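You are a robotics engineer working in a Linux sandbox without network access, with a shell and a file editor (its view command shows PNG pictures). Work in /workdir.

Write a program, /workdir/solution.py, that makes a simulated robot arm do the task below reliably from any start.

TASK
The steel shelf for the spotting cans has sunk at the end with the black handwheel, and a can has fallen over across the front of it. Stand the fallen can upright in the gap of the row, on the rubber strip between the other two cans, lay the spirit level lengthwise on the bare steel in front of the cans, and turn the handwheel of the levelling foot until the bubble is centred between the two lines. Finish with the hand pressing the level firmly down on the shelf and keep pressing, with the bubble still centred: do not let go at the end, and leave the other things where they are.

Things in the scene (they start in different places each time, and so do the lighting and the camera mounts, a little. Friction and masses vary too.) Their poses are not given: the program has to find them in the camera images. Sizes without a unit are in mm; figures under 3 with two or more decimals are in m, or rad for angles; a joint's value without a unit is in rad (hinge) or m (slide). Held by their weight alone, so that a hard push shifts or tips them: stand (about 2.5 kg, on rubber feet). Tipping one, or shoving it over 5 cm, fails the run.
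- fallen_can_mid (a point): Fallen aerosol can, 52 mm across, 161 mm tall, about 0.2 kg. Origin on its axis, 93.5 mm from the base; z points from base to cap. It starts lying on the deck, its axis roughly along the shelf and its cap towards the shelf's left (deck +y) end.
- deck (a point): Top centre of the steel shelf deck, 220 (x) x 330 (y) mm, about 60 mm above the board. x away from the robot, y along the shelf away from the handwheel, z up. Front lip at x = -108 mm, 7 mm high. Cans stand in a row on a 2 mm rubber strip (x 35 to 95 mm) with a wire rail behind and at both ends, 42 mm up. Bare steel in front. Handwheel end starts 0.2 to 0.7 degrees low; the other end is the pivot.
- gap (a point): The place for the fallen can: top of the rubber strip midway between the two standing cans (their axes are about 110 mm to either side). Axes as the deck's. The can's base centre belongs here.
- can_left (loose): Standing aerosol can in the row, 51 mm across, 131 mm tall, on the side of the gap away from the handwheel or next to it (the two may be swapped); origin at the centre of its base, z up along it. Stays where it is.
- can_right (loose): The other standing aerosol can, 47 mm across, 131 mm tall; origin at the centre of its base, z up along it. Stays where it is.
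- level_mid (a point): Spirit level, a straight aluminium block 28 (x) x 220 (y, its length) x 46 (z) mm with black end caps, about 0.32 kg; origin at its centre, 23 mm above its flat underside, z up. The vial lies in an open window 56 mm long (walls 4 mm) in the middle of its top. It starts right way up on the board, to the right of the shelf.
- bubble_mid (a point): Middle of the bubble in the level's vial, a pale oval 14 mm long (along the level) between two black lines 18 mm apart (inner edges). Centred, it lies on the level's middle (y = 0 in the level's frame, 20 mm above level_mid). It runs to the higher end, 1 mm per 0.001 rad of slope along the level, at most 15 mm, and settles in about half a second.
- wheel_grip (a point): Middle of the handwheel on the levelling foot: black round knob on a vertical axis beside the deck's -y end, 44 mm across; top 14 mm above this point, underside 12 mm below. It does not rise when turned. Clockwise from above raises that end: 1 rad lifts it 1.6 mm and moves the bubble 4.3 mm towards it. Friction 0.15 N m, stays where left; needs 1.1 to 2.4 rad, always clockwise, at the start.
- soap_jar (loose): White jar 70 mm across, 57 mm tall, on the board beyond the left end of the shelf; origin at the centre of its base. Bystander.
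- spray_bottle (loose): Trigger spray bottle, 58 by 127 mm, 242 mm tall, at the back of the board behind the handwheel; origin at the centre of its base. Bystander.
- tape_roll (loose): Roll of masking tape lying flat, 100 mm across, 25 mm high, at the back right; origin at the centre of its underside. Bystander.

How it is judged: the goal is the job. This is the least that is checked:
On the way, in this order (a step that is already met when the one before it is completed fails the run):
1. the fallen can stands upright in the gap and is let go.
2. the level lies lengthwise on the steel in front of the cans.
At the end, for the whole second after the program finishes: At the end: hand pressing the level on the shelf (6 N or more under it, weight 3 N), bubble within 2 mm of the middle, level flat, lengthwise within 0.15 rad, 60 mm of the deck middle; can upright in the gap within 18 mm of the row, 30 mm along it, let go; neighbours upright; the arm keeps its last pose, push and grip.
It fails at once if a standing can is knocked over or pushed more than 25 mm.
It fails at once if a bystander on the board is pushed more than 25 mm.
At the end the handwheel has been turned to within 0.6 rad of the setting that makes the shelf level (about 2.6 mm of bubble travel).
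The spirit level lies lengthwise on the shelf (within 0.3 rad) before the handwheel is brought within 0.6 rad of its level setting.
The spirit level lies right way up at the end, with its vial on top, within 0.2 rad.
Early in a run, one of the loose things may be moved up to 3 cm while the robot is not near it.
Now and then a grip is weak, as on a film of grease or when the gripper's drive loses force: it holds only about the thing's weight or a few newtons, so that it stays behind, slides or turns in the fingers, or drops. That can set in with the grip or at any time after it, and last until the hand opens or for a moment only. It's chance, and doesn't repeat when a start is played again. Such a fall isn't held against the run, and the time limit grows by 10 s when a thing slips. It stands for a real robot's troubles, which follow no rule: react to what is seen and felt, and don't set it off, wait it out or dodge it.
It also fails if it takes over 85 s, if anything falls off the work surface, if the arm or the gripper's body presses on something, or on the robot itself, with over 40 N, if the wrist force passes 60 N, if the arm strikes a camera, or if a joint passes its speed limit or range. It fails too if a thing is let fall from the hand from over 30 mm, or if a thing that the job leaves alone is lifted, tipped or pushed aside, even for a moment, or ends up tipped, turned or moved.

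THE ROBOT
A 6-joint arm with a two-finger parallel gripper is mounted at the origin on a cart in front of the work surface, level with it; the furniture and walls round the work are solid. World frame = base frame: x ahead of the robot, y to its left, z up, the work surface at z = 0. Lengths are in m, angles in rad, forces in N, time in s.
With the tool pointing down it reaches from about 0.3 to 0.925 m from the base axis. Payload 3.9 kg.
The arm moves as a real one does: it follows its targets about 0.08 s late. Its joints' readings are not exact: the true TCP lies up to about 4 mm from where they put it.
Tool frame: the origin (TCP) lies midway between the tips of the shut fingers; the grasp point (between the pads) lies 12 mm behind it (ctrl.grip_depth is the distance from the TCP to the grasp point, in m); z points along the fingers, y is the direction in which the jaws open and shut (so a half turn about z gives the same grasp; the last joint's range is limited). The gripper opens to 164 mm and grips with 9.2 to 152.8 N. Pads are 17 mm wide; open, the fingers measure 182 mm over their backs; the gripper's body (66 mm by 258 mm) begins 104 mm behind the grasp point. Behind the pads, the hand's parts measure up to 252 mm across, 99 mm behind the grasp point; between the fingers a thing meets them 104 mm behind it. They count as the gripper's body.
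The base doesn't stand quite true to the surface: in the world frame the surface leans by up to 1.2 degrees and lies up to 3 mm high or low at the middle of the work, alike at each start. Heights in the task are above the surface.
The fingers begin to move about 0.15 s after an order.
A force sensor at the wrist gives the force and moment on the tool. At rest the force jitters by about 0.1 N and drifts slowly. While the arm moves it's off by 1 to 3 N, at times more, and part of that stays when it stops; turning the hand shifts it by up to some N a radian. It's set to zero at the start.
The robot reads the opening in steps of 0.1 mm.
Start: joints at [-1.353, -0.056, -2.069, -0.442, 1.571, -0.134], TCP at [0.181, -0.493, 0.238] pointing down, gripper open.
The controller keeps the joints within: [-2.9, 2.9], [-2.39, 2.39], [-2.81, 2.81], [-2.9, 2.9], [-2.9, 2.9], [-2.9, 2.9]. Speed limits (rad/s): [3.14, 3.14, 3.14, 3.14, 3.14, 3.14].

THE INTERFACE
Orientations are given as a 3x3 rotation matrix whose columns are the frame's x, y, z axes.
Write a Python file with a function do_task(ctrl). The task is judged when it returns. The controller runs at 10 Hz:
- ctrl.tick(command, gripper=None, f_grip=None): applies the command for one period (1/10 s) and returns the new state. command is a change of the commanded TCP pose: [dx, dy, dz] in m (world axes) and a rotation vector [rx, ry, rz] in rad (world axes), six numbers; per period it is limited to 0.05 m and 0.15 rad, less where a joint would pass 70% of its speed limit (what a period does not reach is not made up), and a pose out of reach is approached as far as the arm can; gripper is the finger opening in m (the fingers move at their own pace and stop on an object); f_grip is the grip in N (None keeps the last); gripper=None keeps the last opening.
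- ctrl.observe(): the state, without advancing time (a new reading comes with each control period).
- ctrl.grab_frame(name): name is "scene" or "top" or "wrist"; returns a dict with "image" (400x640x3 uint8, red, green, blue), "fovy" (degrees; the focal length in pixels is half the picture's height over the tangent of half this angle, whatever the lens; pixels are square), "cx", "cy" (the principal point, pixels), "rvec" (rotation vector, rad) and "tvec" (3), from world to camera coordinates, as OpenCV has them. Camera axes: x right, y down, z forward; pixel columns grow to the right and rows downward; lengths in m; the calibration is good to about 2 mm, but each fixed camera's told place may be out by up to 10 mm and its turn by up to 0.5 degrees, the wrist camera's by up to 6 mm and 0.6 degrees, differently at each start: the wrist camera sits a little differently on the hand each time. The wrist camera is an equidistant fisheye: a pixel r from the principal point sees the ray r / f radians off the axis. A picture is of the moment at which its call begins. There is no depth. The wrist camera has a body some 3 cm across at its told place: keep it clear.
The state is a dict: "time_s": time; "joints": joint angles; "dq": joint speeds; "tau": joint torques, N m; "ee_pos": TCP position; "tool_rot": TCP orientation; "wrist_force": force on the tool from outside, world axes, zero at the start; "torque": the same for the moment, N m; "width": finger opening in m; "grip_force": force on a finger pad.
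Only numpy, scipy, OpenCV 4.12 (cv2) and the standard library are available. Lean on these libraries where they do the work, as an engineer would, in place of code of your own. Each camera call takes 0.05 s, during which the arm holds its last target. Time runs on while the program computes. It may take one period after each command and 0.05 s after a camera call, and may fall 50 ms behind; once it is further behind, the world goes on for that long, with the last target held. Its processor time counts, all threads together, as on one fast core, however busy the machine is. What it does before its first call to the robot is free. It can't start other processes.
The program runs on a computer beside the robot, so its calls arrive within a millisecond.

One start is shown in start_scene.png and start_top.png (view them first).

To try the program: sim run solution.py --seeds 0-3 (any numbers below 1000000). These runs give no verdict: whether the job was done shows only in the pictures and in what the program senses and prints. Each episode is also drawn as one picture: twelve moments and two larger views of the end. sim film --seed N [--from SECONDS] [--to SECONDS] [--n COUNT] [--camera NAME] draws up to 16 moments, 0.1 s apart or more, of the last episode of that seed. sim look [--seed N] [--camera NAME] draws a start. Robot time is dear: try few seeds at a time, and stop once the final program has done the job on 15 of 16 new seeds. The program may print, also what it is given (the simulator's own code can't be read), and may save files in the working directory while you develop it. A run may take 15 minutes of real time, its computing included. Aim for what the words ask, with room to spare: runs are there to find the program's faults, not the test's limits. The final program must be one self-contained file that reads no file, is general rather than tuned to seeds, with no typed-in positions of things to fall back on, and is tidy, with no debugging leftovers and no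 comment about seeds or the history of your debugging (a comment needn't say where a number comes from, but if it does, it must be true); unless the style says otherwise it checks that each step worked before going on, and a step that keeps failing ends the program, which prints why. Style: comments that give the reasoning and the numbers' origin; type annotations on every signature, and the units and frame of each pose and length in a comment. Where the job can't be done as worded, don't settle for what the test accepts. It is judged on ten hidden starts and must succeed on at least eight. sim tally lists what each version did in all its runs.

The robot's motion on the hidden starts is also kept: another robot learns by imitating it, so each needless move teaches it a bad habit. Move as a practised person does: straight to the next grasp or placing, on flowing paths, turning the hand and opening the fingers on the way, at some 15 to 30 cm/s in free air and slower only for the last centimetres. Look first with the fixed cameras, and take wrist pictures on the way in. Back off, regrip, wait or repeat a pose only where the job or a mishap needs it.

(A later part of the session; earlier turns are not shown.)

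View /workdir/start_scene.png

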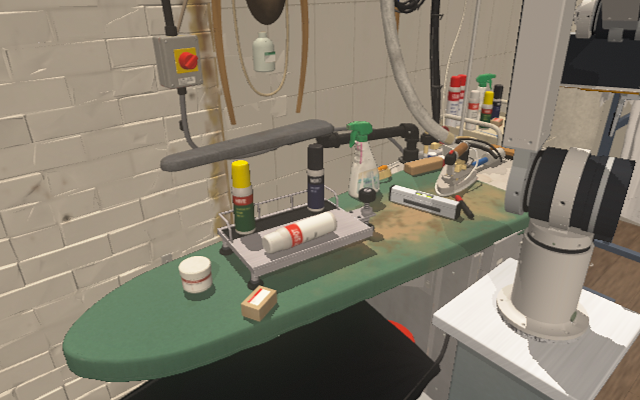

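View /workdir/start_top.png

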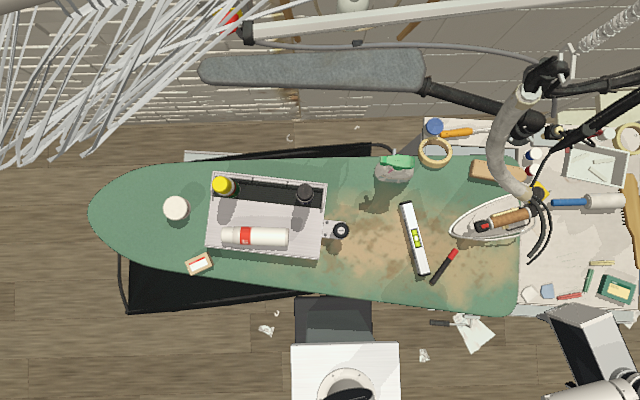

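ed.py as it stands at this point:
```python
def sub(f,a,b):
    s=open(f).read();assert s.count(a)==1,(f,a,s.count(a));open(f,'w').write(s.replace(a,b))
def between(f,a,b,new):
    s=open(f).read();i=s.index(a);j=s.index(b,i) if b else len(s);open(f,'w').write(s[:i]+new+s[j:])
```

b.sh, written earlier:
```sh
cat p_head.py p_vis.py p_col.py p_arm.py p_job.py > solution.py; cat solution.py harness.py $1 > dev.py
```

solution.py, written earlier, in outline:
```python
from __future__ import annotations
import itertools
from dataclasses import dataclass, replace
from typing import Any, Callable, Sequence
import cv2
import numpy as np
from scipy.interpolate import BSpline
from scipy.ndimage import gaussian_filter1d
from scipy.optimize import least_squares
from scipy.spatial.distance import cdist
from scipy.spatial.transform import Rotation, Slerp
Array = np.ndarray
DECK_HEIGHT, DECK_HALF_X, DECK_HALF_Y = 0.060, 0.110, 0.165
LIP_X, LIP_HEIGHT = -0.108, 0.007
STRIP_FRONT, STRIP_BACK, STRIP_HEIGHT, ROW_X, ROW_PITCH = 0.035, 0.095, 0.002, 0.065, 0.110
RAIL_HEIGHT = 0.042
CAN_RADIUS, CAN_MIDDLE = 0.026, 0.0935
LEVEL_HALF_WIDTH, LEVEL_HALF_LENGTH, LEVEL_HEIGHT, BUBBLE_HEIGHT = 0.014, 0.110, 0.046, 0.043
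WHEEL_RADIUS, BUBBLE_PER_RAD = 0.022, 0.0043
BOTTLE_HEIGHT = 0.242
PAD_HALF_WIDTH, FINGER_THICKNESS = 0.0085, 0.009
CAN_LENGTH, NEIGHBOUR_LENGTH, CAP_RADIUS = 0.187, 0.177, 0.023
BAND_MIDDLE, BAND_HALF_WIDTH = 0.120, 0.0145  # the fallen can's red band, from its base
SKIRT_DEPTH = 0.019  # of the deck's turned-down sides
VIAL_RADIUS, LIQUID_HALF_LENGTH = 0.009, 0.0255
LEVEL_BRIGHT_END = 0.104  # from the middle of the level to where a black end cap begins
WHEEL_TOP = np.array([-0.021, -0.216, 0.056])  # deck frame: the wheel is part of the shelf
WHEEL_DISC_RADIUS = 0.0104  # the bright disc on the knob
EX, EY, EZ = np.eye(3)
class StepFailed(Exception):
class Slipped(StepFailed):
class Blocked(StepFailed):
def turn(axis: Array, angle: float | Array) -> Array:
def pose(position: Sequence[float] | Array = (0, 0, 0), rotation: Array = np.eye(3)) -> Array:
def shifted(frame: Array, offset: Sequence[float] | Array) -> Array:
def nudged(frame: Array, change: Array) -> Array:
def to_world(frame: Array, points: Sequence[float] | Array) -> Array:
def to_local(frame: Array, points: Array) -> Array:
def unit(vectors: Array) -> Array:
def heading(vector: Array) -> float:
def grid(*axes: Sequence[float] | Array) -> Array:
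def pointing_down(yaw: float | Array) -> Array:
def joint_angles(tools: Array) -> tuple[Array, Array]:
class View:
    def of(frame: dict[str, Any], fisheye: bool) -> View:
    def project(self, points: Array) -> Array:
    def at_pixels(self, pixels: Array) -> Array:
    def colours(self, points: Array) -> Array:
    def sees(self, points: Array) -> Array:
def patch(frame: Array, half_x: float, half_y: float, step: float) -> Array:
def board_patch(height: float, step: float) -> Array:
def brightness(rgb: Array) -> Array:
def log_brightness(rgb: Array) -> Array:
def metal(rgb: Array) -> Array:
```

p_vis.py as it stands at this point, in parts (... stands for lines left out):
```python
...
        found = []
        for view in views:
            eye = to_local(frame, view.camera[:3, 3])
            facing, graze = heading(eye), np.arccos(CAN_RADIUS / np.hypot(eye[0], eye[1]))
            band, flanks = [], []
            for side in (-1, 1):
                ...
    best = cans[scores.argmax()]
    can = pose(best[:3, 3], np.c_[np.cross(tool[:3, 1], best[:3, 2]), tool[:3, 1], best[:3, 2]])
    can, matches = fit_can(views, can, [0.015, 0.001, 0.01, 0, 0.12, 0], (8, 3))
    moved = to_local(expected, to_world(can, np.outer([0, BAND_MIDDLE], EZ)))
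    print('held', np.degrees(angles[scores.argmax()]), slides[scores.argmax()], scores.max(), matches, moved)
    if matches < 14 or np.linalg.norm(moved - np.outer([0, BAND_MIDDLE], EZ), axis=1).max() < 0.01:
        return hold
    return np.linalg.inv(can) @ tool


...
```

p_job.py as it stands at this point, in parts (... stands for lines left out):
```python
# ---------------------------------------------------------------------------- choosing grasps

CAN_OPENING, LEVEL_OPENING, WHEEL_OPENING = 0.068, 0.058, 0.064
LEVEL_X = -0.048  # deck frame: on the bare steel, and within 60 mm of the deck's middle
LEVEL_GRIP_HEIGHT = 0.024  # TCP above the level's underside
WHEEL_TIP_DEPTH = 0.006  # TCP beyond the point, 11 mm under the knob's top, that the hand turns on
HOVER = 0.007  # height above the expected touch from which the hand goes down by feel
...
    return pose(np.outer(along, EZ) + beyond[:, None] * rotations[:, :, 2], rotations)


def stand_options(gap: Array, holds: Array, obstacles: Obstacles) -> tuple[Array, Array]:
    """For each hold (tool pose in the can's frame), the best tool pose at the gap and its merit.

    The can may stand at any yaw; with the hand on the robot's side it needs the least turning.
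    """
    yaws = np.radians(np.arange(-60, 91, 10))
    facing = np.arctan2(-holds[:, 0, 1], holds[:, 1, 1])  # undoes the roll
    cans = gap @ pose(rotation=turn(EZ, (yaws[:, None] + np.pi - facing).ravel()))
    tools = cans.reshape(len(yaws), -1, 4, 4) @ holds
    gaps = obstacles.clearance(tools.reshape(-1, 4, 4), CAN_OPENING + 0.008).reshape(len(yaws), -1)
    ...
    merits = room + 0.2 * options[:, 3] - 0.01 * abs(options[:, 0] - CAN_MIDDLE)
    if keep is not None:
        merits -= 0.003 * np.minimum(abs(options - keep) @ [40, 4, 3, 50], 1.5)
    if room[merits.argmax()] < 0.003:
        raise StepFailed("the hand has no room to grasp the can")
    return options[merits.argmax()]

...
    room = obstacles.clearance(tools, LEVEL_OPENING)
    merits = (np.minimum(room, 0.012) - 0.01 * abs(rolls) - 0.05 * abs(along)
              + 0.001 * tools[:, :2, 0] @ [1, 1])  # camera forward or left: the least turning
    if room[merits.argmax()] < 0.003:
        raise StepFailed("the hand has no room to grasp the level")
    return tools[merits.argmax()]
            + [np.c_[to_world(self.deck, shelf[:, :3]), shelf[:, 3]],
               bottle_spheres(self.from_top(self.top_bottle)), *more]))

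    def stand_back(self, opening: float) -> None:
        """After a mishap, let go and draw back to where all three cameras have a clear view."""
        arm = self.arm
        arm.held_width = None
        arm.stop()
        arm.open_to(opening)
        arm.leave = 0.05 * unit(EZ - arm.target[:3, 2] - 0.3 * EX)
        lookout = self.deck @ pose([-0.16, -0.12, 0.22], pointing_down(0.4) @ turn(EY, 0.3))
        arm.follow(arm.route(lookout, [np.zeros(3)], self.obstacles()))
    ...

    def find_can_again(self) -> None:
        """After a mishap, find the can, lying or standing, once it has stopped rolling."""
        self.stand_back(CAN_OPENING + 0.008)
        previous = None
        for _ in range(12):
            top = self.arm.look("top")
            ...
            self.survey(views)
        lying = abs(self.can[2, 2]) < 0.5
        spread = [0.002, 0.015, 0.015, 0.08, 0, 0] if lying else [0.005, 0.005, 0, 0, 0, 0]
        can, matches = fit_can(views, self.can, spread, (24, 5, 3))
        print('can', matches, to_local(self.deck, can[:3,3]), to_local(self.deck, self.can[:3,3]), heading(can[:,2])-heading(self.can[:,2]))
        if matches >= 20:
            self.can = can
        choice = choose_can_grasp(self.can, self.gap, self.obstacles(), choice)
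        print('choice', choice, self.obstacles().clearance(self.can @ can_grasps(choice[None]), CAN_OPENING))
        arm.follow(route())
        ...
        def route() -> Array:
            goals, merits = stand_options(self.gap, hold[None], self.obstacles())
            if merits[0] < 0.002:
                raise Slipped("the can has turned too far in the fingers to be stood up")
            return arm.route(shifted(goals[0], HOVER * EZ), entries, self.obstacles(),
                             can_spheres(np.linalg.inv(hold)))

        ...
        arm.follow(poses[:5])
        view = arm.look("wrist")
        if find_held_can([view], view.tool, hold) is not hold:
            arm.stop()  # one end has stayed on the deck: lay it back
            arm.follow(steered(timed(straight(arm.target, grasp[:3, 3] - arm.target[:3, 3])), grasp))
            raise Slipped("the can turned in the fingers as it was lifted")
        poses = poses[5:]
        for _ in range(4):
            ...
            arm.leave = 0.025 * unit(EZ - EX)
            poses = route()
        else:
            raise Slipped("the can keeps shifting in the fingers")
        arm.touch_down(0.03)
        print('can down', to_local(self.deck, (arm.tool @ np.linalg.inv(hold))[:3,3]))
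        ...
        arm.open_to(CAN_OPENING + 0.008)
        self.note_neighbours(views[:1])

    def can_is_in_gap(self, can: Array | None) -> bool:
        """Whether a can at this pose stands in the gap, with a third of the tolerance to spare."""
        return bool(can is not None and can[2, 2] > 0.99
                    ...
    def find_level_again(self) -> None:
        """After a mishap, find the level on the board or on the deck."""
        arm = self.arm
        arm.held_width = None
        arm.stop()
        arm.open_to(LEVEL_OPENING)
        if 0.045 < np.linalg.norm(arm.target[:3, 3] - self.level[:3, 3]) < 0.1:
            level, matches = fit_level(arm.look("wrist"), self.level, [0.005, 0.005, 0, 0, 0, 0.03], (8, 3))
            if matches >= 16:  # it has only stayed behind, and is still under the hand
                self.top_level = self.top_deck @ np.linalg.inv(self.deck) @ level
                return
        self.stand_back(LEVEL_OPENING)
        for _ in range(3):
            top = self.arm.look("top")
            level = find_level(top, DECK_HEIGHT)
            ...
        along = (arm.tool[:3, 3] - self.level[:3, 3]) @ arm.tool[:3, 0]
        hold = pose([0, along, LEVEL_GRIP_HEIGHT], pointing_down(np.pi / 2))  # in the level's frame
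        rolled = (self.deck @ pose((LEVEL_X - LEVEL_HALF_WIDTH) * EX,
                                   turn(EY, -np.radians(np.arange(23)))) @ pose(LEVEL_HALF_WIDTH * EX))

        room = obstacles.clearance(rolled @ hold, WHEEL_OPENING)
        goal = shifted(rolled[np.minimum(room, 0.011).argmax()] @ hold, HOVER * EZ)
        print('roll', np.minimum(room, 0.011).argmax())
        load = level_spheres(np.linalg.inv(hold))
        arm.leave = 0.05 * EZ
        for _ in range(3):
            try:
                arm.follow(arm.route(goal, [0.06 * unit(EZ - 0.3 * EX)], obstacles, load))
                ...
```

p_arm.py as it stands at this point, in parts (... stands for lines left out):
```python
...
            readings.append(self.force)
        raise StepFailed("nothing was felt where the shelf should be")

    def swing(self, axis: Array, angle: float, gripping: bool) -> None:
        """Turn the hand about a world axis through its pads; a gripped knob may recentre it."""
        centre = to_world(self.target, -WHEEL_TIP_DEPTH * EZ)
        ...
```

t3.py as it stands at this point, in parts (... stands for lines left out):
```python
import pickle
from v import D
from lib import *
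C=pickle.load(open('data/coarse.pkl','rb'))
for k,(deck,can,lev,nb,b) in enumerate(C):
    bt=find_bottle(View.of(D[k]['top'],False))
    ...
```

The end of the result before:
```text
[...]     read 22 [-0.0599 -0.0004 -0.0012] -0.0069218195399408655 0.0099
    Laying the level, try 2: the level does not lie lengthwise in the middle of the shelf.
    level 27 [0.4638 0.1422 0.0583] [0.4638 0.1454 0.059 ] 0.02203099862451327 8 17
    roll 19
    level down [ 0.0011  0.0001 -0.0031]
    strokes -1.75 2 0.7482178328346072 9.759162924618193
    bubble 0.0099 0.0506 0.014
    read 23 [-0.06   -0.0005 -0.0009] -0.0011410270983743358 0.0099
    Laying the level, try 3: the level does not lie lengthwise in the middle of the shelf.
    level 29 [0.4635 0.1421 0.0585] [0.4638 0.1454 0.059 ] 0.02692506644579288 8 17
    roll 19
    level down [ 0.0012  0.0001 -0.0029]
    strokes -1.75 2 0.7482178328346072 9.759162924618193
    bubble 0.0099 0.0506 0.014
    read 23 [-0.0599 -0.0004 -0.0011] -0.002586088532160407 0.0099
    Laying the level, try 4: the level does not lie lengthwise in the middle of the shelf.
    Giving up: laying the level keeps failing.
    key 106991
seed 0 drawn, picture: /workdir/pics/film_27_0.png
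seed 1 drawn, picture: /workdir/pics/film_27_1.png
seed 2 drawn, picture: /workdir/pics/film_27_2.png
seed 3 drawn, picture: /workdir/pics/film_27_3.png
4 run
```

```bash
cd /workdir; cat > tr.py <<'E'
import pickle,sys,numpy as np,cv2
rows=[]
for key in sys.argv[1:]:
    r=pickle.load(open(f'data/run{key}.pkl','rb'));L=r['log'];P=np.array([s['ee_pos'] for s in L]);t=np.array([s['time_s'] for s in L])
    im=np.full((420,1900,3),255,'u1');v=np.linalg.norm(np.diff(P,axis=0),axis=1)/np.diff(t);w=np.array([np.linalg.norm(s['cmd'][3:])*10 for s in L]);F=np.array([s['wrist_force'] for s in L])
    col=cv2.applyColorMap((np.arange(len(P))*255//len(P)).astype('u1')[:,None],cv2.COLORMAP_TURBO)[:,0].tolist()
    for i in range(len(P)-1):
        f=lambda p:(int(300-p[1]*800),int(560-p[0]*800));cv2.line(im,f(P[i]),f(P[i+1]),col[i],2)
        f=lambda p:(int(950-p[1]*800),int(350-p[2]*1000));cv2.line(im,f(P[i]),f(P[i+1]),col[i],2)
    T=600/t[-1]
    for y,c in((v*600,(0,0,255)),(w[1:]*60,(255,0,0)),(F[1:,2]*6+290,(0,128,0)),(F[1:,0]*6+290,(0,128,255))):cv2.polylines(im,[np.c_[1290+t[1:]*T,400-y].astype('i4')],False,c,1)
    rows.append(im)
cv2.imwrite('pics/a.png',np.vstack(rows))
E
python3 tr.py 116861 114332 122504
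```

View /workdir/pics/a.png

View /workdir/pics/film_27_2.png

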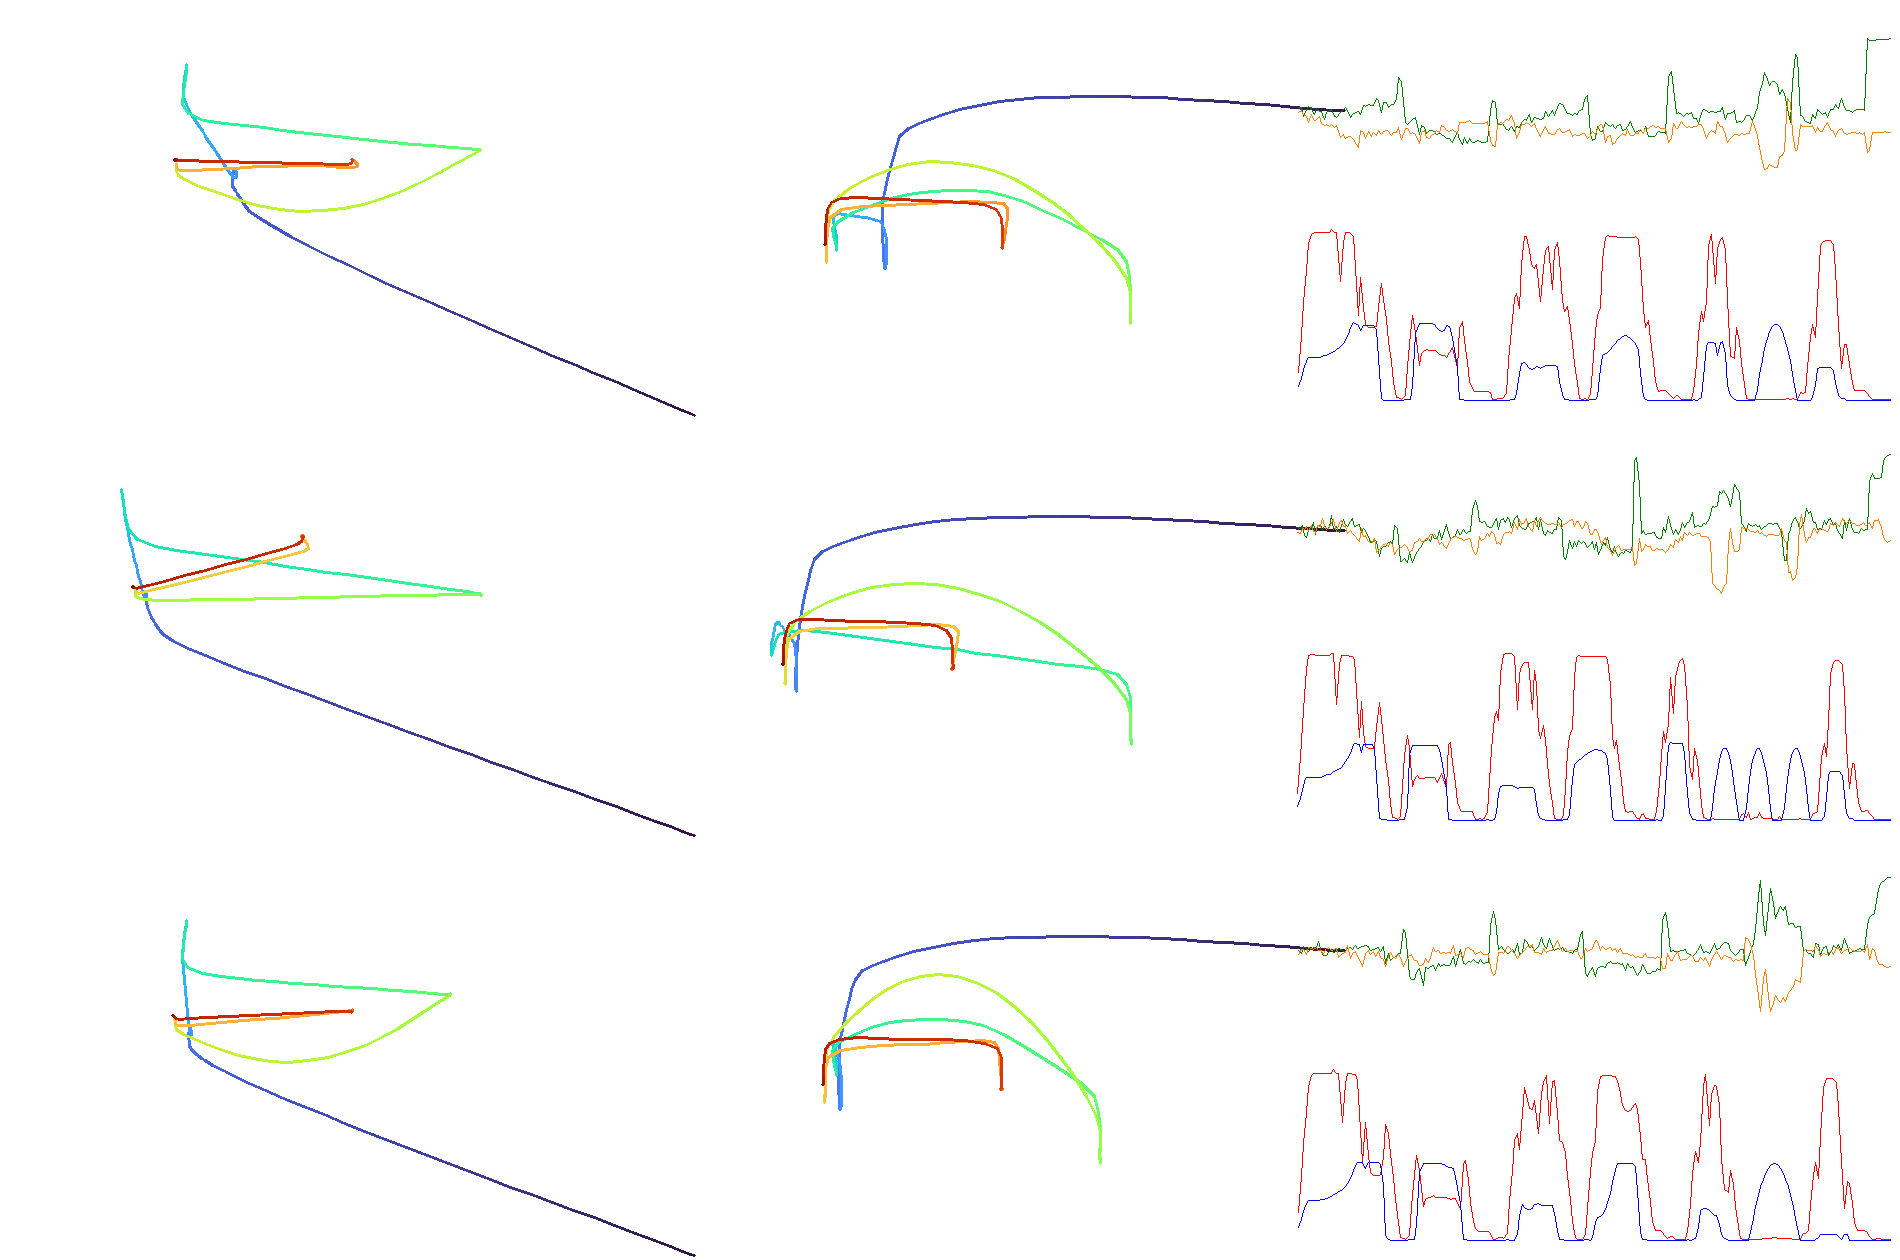

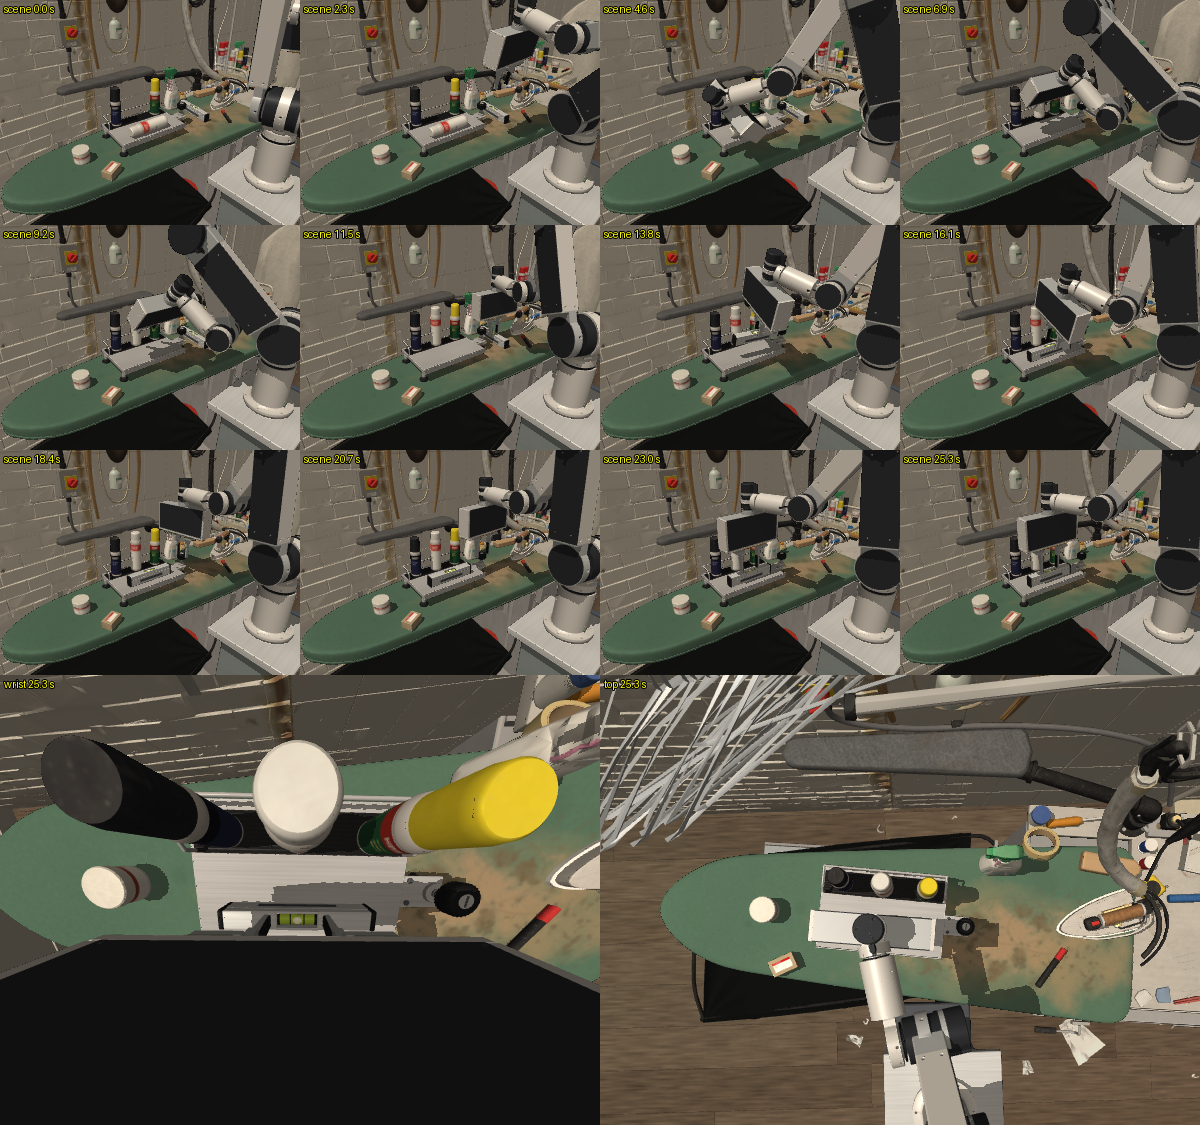

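```bash
cd /workdir; python3 - <<'E'
from ed import *
sub('p_vis.py',"np.arccos(CAN_RADIUS / np.hypot(eye[0], eye[1]))","np.arccos(min(CAN_RADIUS / np.hypot(*eye[:2]), 1))")
between('p_vis.py',"    moved = to_local(expected","    return np.linalg.inv(can) @ tool",'''    change = np.linalg.inv(expected) @ can
    turned = np.arccos(min(change[2, 2], 1))
    moved = np.linalg.norm(to_world(change, BAND_MIDDLE * EZ) - BAND_MIDDLE * EZ)
    print('held', round(np.degrees(angles[scores.argmax()])), slides[scores.argmax()], round(scores.max(),1), matches, round(turned,3), round(moved,4))
    if matches < 14 or (turned < 0.12 and moved < 0.012):  # it stands up by itself from 0.28 rad
        return hold
''')
sub('p_job.py',"LEVEL_X = -0.048  # deck frame: on the bare steel, and within 60 mm of the deck's middle","LEVEL_X = -0.042  # deck frame; it slides up to 12 mm forward as it settles, and 60 mm are allowed")
sub('p_job.py',"LEVEL_GRIP_HEIGHT = 0.024","LEVEL_GRIP_HEIGHT = 0.028")
s=open('p_job.py').read().replace('np.minimum(room, 0.011)','np.minimum(room, 0.008)').replace('np.arange(23)','np.arange(21)').replace('> 0.058:','> 0.06:');open('p_job.py','w').write(s)
sub('p_job.py',"        arm.leave = 0.05 * EZ\n        for _ in range(3):","        arm.leave = 0.085 * unit(EZ - 0.15 * EX)\n        for _ in range(3):")
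sub('p_job.py','''    def stand_back(self, opening: float) -> None:
        """After a mishap, let go and draw back to where all three cameras have a clear view."""
        arm = self.arm
        arm.held_width = None
        arm.stop()
        arm.open_to(opening)
''','''    def stand_back(self) -> None:
        """After a mishap, draw back to where all three cameras have a clear view."""
        arm = self.arm
''')
sub('p_job.py',"        self.stand_back(CAN_OPENING + 0.008)\n","        self.arm.let_go(CAN_OPENING + 0.008)\n        self.stand_back()\n")
sub('p_job.py',"        self.stand_back(LEVEL_OPENING)\n","        self.stand_back()\n")
sub('p_job.py','''        arm.held_width = None
        arm.stop()
        arm.open_to(LEVEL_OPENING)
''','''        arm.let_go(LEVEL_OPENING)
''')
sub('p_job.py','''            arm.stop()
            arm.open_to(WHEEL_OPENING)
''','''            arm.let_go(WHEEL_OPENING)
''')
sub('p_arm.py','''    def swing(''','''    def let_go(self, width: float) -> None:
        """After a mishap, stop and open; anything still held is first set down where it is."""
        self.stop()
        if self.held_width is not None:
            self.touch_down(0.25)
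        self.open_to(width)

    def swing(''')
sub('p_job.py','''(24, 5, 3))
        print''','''(24, 10, 3))
        print''')
sub('p_job.py','''        if matches >= 20:
            self.can = can
''','''        if matches >= 25:
            self.can = can
        elif len(views) > 1:
            raise StepFailed("the can is not where it was")
''')
sub('p_job.py','''                raise Slipped("the can has turned too far in the fingers to be stood up")
''','''                self.lay_can_back(hold)
                raise StepFailed("the can has turned too far in the fingers to be stood up")
''')
sub('p_job.py','raise Slipped("the can turned in','raise StepFailed("the can turned in')
sub('p_job.py','raise Slipped("the can keeps','raise StepFailed("the can keeps')
sub('p_job.py','''    def can_is_in_gap''','''    def lay_can_back(self, hold: Array) -> None:
        """Bring a badly held can (tool pose in the can's frame) just over the steel, lying flat."""
        ys, rolls = grid(np.arange(-0.14, -0.03, 0.02), [0, -0.15, -0.3]).T
        cans = self.deck @ pose(np.outer(ys, EY) + [-0.055, 0, CAN_RADIUS + HOVER],
                                np.c_[EZ, EX, EY] @ turn(EZ, rolls - roll_of(hold)))
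        goal = (cans @ hold)[self.obstacles().clearance(cans @ hold, CAN_OPENING).argmax()]
        self.arm.follow(self.arm.route(goal, [0.05 * unit(EZ - 0.3 * EX)], self.obstacles(),
                                       can_spheres(np.linalg.inv(hold))))

    def can_is_in_gap''')
sub('p_job.py','''    facing = np.arctan2(-holds[:, 0, 1], holds[:, 1, 1])  # undoes the roll
''','')
sub('p_job.py','np.pi - facing)','np.pi - roll_of(holds))')
sub('p_job.py','''def stand_options''','''def roll_of(holds: Array) -> Array:
    """The roll, as can_grasps has it, of tool poses in the can's frame."""
    return np.arctan2(-holds[..., 0, 1], holds[..., 1, 1])


def stand_options''')
sub('p_job.py','''    if room[merits.argmax()] < 0.003:
        raise StepFailed("the hand has no room to grasp the can")''','''    if room[merits.argmax()] < 0:
        raise StepFailed("the hand has no room to grasp the can")''')
sub('harness.py',"    key=","""    try:
        t0=View.of([f for n,_,f in r.fr if n=='top'][0],False);t1=View.of(ctrl.grab_frame('top'),False)
        d0=r.job.top_deck;d1,m=fit_deck([t1],d0,[.005,.005,0,0,0,.03],(3,2));dd=np.linalg.inv(d0)@d1
        print('stand moved',m,dd[:2,3],round(heading(dd[:,0]),4))
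    except Exception as e:print(e)
    key=""")
E
sh b.sh
cat > t4.py <<'E'
import pickle,io,contextlib
from solution import *
import solution as S
np.set_printoptions(precision=2,suppress=True,linewidth=200)
C=pickle.load(open('data/coarse.pkl','rb'));rg=np.random.default_rng(0)
for mv in (0,1):
  out=[]
  for i in range(80):
    deck=C[i%16][0];j=Job.__new__(Job);j.deck=j.top_deck=deck;j.top_bottle=pose([.65,-.14,0],turn(EZ,1.57))
    j.neighbours=[np.array([.063+rg.uniform(-.003,.003),s*.11+rg.uniform(-.008,.008),0]) for s in(1,-1)]
    if mv:a=rg.uniform(0,6.28);j.neighbours[0]+=.025*np.array([np.cos(a),np.sin(a),0])
    h=rg.uniform(-.11,.11);d=np.array([-np.sin(h),np.cos(h),0]);mid=np.array([rg.uniform(-.078,-.05),rg.uniform(-.025,.04),.026])
    can=deck@lying_can(mid+(BAND_MIDDLE-CAN_MIDDLE)*d,d)
    try:
        c=choose_can_grasp(can,j.gap,j.obstacles());out.append(j.obstacles().clearance(can@can_grasps(c[None]),CAN_OPENING)[0])
    except StepFailed:out.append(-.01)
  print(np.sort(out)[:40]*1e3)
E
python3 t4.py; sim run dev.py --seeds 3-8
```

```text
[ 8.46  9.46 10.07 10.47 11.44 11.75 12.16 12.58 12.75 13.31 13.37 13.52 13.74 13.8  14.11 14.14 14.35 14.61 14.71 15.12 15.18 15.2  15.26 15.29 15.47 15.61 15.68 15.87 16.01 16.16 16.78 16.93 16.97
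 17.18 17.46 17.69 17.76 17.78 17.88 18.37]
[ 3.2   4.33  5.9   7.13  7.77  8.45  9.51  9.73 10.   10.44 11.57 12.94 13.33 13.63 13.65 13.71 13.85 14.23 14.24 14.59 14.89 15.09 15.2  15.25 15.5  15.97 16.   16.29 16.56 16.85 16.94 17.29 17.39
 17.6  18.62 18.83 18.88 19.2  19.39 20.12]
seed 3: ran (28.15 s)
  peaks (forces smoothed over 0.04 s; joint_speed as a share of its limit): {'wrist_N': 12.57, 'joint_speed': 0.48}
  printed:
    deck 110 [0.5242 0.1437 0.0591] [-0.0006  0.0069  1.    ] 0.024108168895737542 [0.5234 0.1356 0.06  ]
    nb [0.061 0.112 0.   ] 0.5745840361624053
    nb [ 0.064 -0.116  0.   ] 0.6090670037776866
    can 61 [-0.0664 -0.0839  0.0235] [-0.064  -0.0802  0.026 ] 0.0023398696238732253
    choice [ 0.132   1.0472 -0.0873  0.009 ] [0.0095]
    scene 37 [ 0.0018  0.0006 -0.0031] width 0.05124
      path (array([-0.045 , -0.0009,  0.025 ]), array([0.04 , 0.035, 0.5  ])) 0.01 0.0075
    held 6 0.0 8.1 33 0.036 0.0074
    can down [ 0.0663 -0.0018 -0.0011]
    nb [0.063 0.108 0.   ] 0.6097717966352191
    nb [ 0.063 -0.118  0.   ] 0.5354479683770074
      path (array([0.  , 0.  , 0.07]), array([0.   , 0.035, 0.5  ])) 0.0112 0.01
    stands [0.0019 0.001  0.    ]
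    level 27 [ 0.4905 -0.2129  0.0003] [ 0.4889 -0.2104  0.0015] 0.014890945123217092 5 13
    roll 19
      path (array([-0.0172,  0.    ,  0.0575]), array([0.04, 0.07, 0.5 ])) 0.012 0.0065
    level down [0.0012 0.     0.0001]
    strokes -1.75 2 0.7482178328346072 9.759162924618193
    bubble 0.0092 0.050800000000000005 0.014
    read 22 [-0.0517 -0.001  -0.0004] 0.004808714458733166 0.0092
    strokes -2.13953488372093 2 0.8537900676213575 19.724641022850662
    wheel 16 [-0.0005 -0.0027  0.    ]
    bubble 0.0007 0.0506 0.013600000000000001
    read 27 [-0.0485  0.0024  0.0001] 0.0031922160737648327 0.0007
    bubble 0.0006000000000000001 0.0506 0.013000000000000001
    Done: pressing with 12.2 N, bubble 0.6 mm from centre.
    stand moved 49 [-0.0001 -0.0002] -0.0027
    key 106991
seed 4: ran (29.8 s)
  peaks (forces smoothed over 0.04 s; joint_speed as a share of its limit): {'wrist_N': 13.41, 'joint_speed': 0.54}
  printed:
    deck 108 [0.5309 0.1703 0.0588] [0.0031 0.0103 0.9999] 0.13284769165938087 [0.5231 0.1753 0.06  ]
    nb [0.059 0.119 0.   ] 0.5077925125757853
    nb [ 0.062 -0.112  0.   ] 0.5645992702907986
    can 70 [-0.0596 -0.0707  0.0217] [-0.0606 -0.0692  0.026 ] 0.033299555413509596
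    choice [ 0.045   0.6981 -0.3491  0.009 ] [0.0125]
    scene 38 [-0.     -0.0008 -0.0032] width 0.051135
      path (array([-0.0445, -0.0057,  0.0252]), array([0.  , 0.15, 0.25])) 0.0015 0.0105
    held -18 -0.026999999999999996 7.7 25 0.046 0.0057
    held 0 0.0 8.8 37 0.002 0.0038
    can down [ 0.0655  0.0034 -0.0008]
    nb [0.062 0.118 0.   ] 0.6829027507616126
    nb [ 0.062 -0.113  0.   ] 0.6378474235534668
      path None 0.0 0.0099
    Standing the can, try 1: there is no clear path for the hand.
      path (array([0., 0., 0.]), array([0.  , 0.15, 0.75])) 0.0127 0.0129
    level 31 [ 0.4929 -0.238   0.0027] [ 0.4934 -0.2327  0.0031] 0.0020186296729103326 11 21
    roll 20
      path (array([-0.0172,  0.    ,  0.0575]), array([0.  , 0.07, 0.5 ])) 0.0142 0.006
    level down [ 0.002  -0.      0.0024]
    strokes -1.75 2 0.5976513395708952 26.525940706634383
    bubble 0.007 0.0506 0.0142
    read 25 [-0.0497 -0.0016 -0.0001] 0.007101382488204809 0.007
    strokes -1.627906976744186 2 0.5976513395708952 26.525940706634383
    wheel 16 [-0.0013 -0.0003  0.    ]
    bubble 0.00030000000000000003 0.0506 0.0132
    read 27 [-0.0491  0.0017  0.0001] 0.003933197675184204 0.00030000000000000003
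    bubble 0.0 0.0506 0.013000000000000001
    Done: pressing with 12.9 N, bubble 0.0 mm from centre.
    stand moved 50 [-0.0002  0.001 ] 0.0002
    key 116553
seed 5: ran (29.05 s)
  peaks (forces smoothed over 0.04 s; joint_speed as a share of its limit): {'wrist_N': 11.82, 'joint_speed': 0.53}
  printed:
    deck 121 [0.5604 0.2013 0.0592] [0.0025 0.0024 1.    ] -0.06490293920004404 [0.5591 0.2002 0.06  ]
    nb [0.061 0.111 0.   ] 0.4616227660860334
    nb [ 0.057 -0.104  0.   ] 0.4313953855763311
    can 84 [-0.0639 -0.0603  0.0236] [-0.0636 -0.0565  0.026 ] 0.016531698075895607
    choice [ 0.132   1.0472 -0.      0.009 ] [0.025]
    scene 38 [ 0.0036  0.0002 -0.0008] width 0.051135
      path (array([-0.0448,  0.003 ,  0.0251]), array([0.  , 0.07, 0.5 ])) 0.0131 0.013
    held 6 0.0 10.1 23 0.022 0.0073
    can down [ 0.0659  0.0035 -0.0001]
    nb [0.062 0.108 0.   ] 0.6146413258143834
    nb [ 0.056 -0.106  0.   ] 0.4281960858239068
    stands [-0.0015  0.0042  0.    ]
    level 27 [ 0.4518 -0.2005 -0.0009] [ 0.4522 -0.194   0.0004] 0.006024347910903893 5 14
    roll 19
      path (array([-0.0172,  0.    ,  0.0575]), array([0.  , 0.07, 0.5 ])) 0.0203 0.0065
    level down [ 0.0011  0.0002 -0.0003]
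    strokes -1.75 2 0.6060716236838327 19.80359639175384
    bubble 0.0099 0.051000000000000004 0.013600000000000001
    read 21 [-0.0477 -0.0014 -0.0004] 0.0038369357414974265 0.0099
    strokes -2.302325581395349 2 0.7629466647830775 26.8016549097757
    wheel 16 [-0.0002 -0.0026  0.    ]
    bubble 0.00030000000000000003 0.0506 0.0128
    read 29 [-0.048   0.002   0.0004] 0.0017522776763320548 0.00030000000000000003
    bubble 0.0001 0.0506 0.0128
    Done: pressing with 10.6 N, bubble 0.1 mm from centre.
    stand moved 48 [-0.0001  0.0007] -0.0004
    key 113575
seed 6: ran (25.2 s, 0.05 s of it while the program computed)
  peaks (forces smoothed over 0.04 s; joint_speed as a share of its limit): {'wrist_N': 11.94, 'joint_speed': 0.53}
  printed:
    deck 96 [0.5469 0.1544 0.0604] [-0.0005  0.0062  1.    ] -0.0378835646135407 [0.5457 0.1504 0.06  ]
    nb [0.061 0.113 0.   ] 0.4328105714586046
    nb [ 0.062 -0.116  0.   ] 0.5992101287841797
    can 74 [-0.0704 -0.0599  0.0229] [-0.0697 -0.0559  0.026 ] 0.014271717873205025
    choice [ 0.132   1.0472 -0.      0.009 ] [0.0235]
    scene 38 [0.0062 0.0024 0.0017] width 0.051135
      path (array([-0.07  ,  0.0028,  0.0299]), array([0.  , 0.07, 0.5 ])) 0.0131 0.013
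    held 12 0.0 8.6 37 0.041 0.007
    can down [ 0.0658 -0.0014 -0.0016]
    nb [0.065 0.112 0.   ] 0.5170337813241142
    nb [ 0.063 -0.117  0.   ] 0.6042669903148304
    stands [-0.0006  0.0024 -0.    ]
    level 19 [ 0.4771 -0.229   0.0017] [ 0.4757 -0.2261  0.0027] -0.0004499731883034208 4 14
    roll 19
      path (array([-0.0172,  0.    ,  0.0575]), array([0.  , 0.07, 0.5 ])) 0.0174 0.0065
    level down [0.0012 0.0002 0.0016]
    strokes -1.75 2 0.6861621773736428 9.804448067614928
    bubble 0.0047 0.0514 0.014
    read 23 [-0.051  -0.0016  0.0003] 0.008587864663452469 0.0047
    strokes -1.0930232558139534 1 0.7916957552823969 19.772369930184603
    wheel 16 [-0.0004 -0.0028 -0.    ]
    bubble 0.0004 0.050800000000000005 0.013600000000000001
    read 30 [-0.0494  0.0012  0.0006] 0.00494816808771972 0.0004
    bubble 0.0 0.050800000000000005 0.0132
    Done: pressing with 12.1 N, bubble 0.0 mm from centre.
    stand moved 51 [ 0.     -0.0001] -0.0016
    key 77839
seed 7: ran (26.55 s)
  peaks (forces smoothed over 0.04 s; joint_speed as a share of its limit): {'wrist_N': 19.23, 'joint_speed': 0.52}
  printed:
    deck 89 [0.5452 0.1694 0.0584] [0.0011 0.0067 1.    ] -0.14778373345813056 [0.5474 0.1689 0.06  ]
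    nb [0.06  0.107 0.   ] 0.47817127955587285
    nb [ 0.058 -0.107  0.   ] 0.556062889099121
    can 49 [-0.0668 -0.0661  0.0222] [-0.0648 -0.0629  0.026 ] -0.003374838569716543
    choice [ 0.132   1.0472 -0.      0.009 ] [0.0199]
    scene 41 [-0.0079 -0.001  -0.0093] width 0.05124
      path (array([-0.0692,  0.0105,  0.03  ]), array([0.09, 0.  , 0.5 ])) 0.0136 0.013
    held 0 0.0 10.3 25 0.008 0.0039
    can down [ 0.0667  0.0002 -0.0005]
    nb [0.062 0.105 0.   ] 0.4279301166534424
    nb [ 0.059 -0.108  0.   ] 0.663027572631836
    stands [-0.0041 -0.0006  0.    ]
    level 28 [ 0.4814 -0.208   0.0005] [ 0.4815 -0.2032  0.0009] 0.0033104158773364922 4 14
    roll 19
      path (array([-0.0172,  0.    ,  0.0575]), array([0.04, 0.07, 0.5 ])) 0.0169 0.0065
    level down [0.0012 0.0003 0.0016]
    strokes -1.75 1 1.6749358834155799 0.38697490680462643
    bubble 0.0091 0.050800000000000005 0.013800000000000002
    read 23 [-0.0458 -0.0016  0.0004] 0.00649778653328593 0.0091
    strokes -2.116279069767442 1 1.8315329712226054 9.647967710299625
    wheel 16 [ 0.003  -0.0031  0.    ]
    bubble 0.0002 0.050800000000000005 0.0132
    read 28 [-0.0478  0.0013  0.0015] 0.007696054658526327 0.0002
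    bubble 0.0001 0.0504 0.013000000000000001
    Done: pressing with 12.2 N, bubble 0.1 mm from centre.
    stand moved 49 [-0.0001  0.0002] 0.0003
    key 86141
seed 8: ran (34.22 s, 0.12 s of it while the program computed)
  peaks (forces smoothed over 0.04 s; joint_speed as a share of its limit): {'wrist_N': 16.86, 'joint_speed': 0.53}
  printed:
    deck 106 [0.5362 0.218  0.0589] [0.0024 0.009  1.    ] 0.0938534260988403 [0.5357 0.2145 0.06  ]
    nb [0.06  0.111 0.   ] 0.4666977236347814
    nb [ 0.058 -0.11   0.   ] 0.3637197399139404
    can 56 [-0.068  -0.1049  0.0216] [-0.0669 -0.1036  0.026 ] 0.01677429055381152
    choice [ 0.045   0.6109 -0.0873  0.009 ] [0.0111]
    scene 39 [ 0.0033 -0.0006  0.0052] width 0.051135
    held -12 -0.018 8.7 25 0.053 0.0073
    held -36 -0.036 9.2 22 0.47 0.0644
    The can has shifted in the fingers; allowing for that.
      path None 0.0 0.013
    Standing the can, try 1: there is no clear path for the hand.
      path (array([0., 0., 0.]), array([0.  , 0.07, 0.75])) 0.0066 0.006
    can 17 [ 0.0165 -0.0007 -0.    ] [ 0.0168 -0.     -0.    ] 0.0
    choice [ 0.12    0.9599 -2.7925  0.013 ] [0.0394]
    scene 39 [ 0.0033 -0.0006  0.0052] width 0.051135
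    held 6 0.0 5.8 21 0.057 0.0062
    can down [0.0668 0.0006 0.0028]
    nb [0.062 0.109 0.   ] 0.6120911836624146
    nb [ 0.057 -0.113  0.   ] 0.5895395278930664
    stands [ 0.0077  0.0019 -0.    ]
    level 22 [ 0.4832 -0.2058  0.0018] [ 0.4862 -0.2031  0.0029] -0.007407480930901933 5 14
    roll 19
      path (array([-0.0172,  0.    ,  0.0575]), array([0.  , 0.07, 0.5 ])) 0.0199 0.0065
    level down [0.0015 0.0002 0.0019]
    strokes -1.75 1 1.9166017462258376 0.5342651329969542
    bubble 0.0055000000000000005 0.0516 0.013800000000000002
    read 23 [-0.0461 -0.0023  0.0012] 0.004576861580770089 0.0055000000000000005
    strokes -1.2790697674418605 1 1.6547958894490484 0.5342651329969542
    wheel 16 [-0.0004 -0.0028 -0.    ]
    bubble -0.0001 0.0512 0.013000000000000001
    read 26 [-0.0464  0.0018  0.001 ] 0.00558710277741191 -0.0001
    bubble -0.0001 0.0504 0.0126
    Done: pressing with 11.4 N, bubble -0.1 mm from centre.
    stand moved 48 [-0.     -0.0001] -0.0005
    key 107281
seed 3 drawn, picture: /workdir/pics/film_33_3.png
seed 4 drawn, picture: /workdir/pics/film_33_4.png
seed 5 drawn, picture: /workdir/pics/film_33_5.png
seed 6 drawn, picture: /workdir/pics/film_33_6.png
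seed 7 drawn, picture: /workdir/pics/film_33_7.png
seed 8 drawn, picture: /workdir/pics/film_33_8.png
6 run
```

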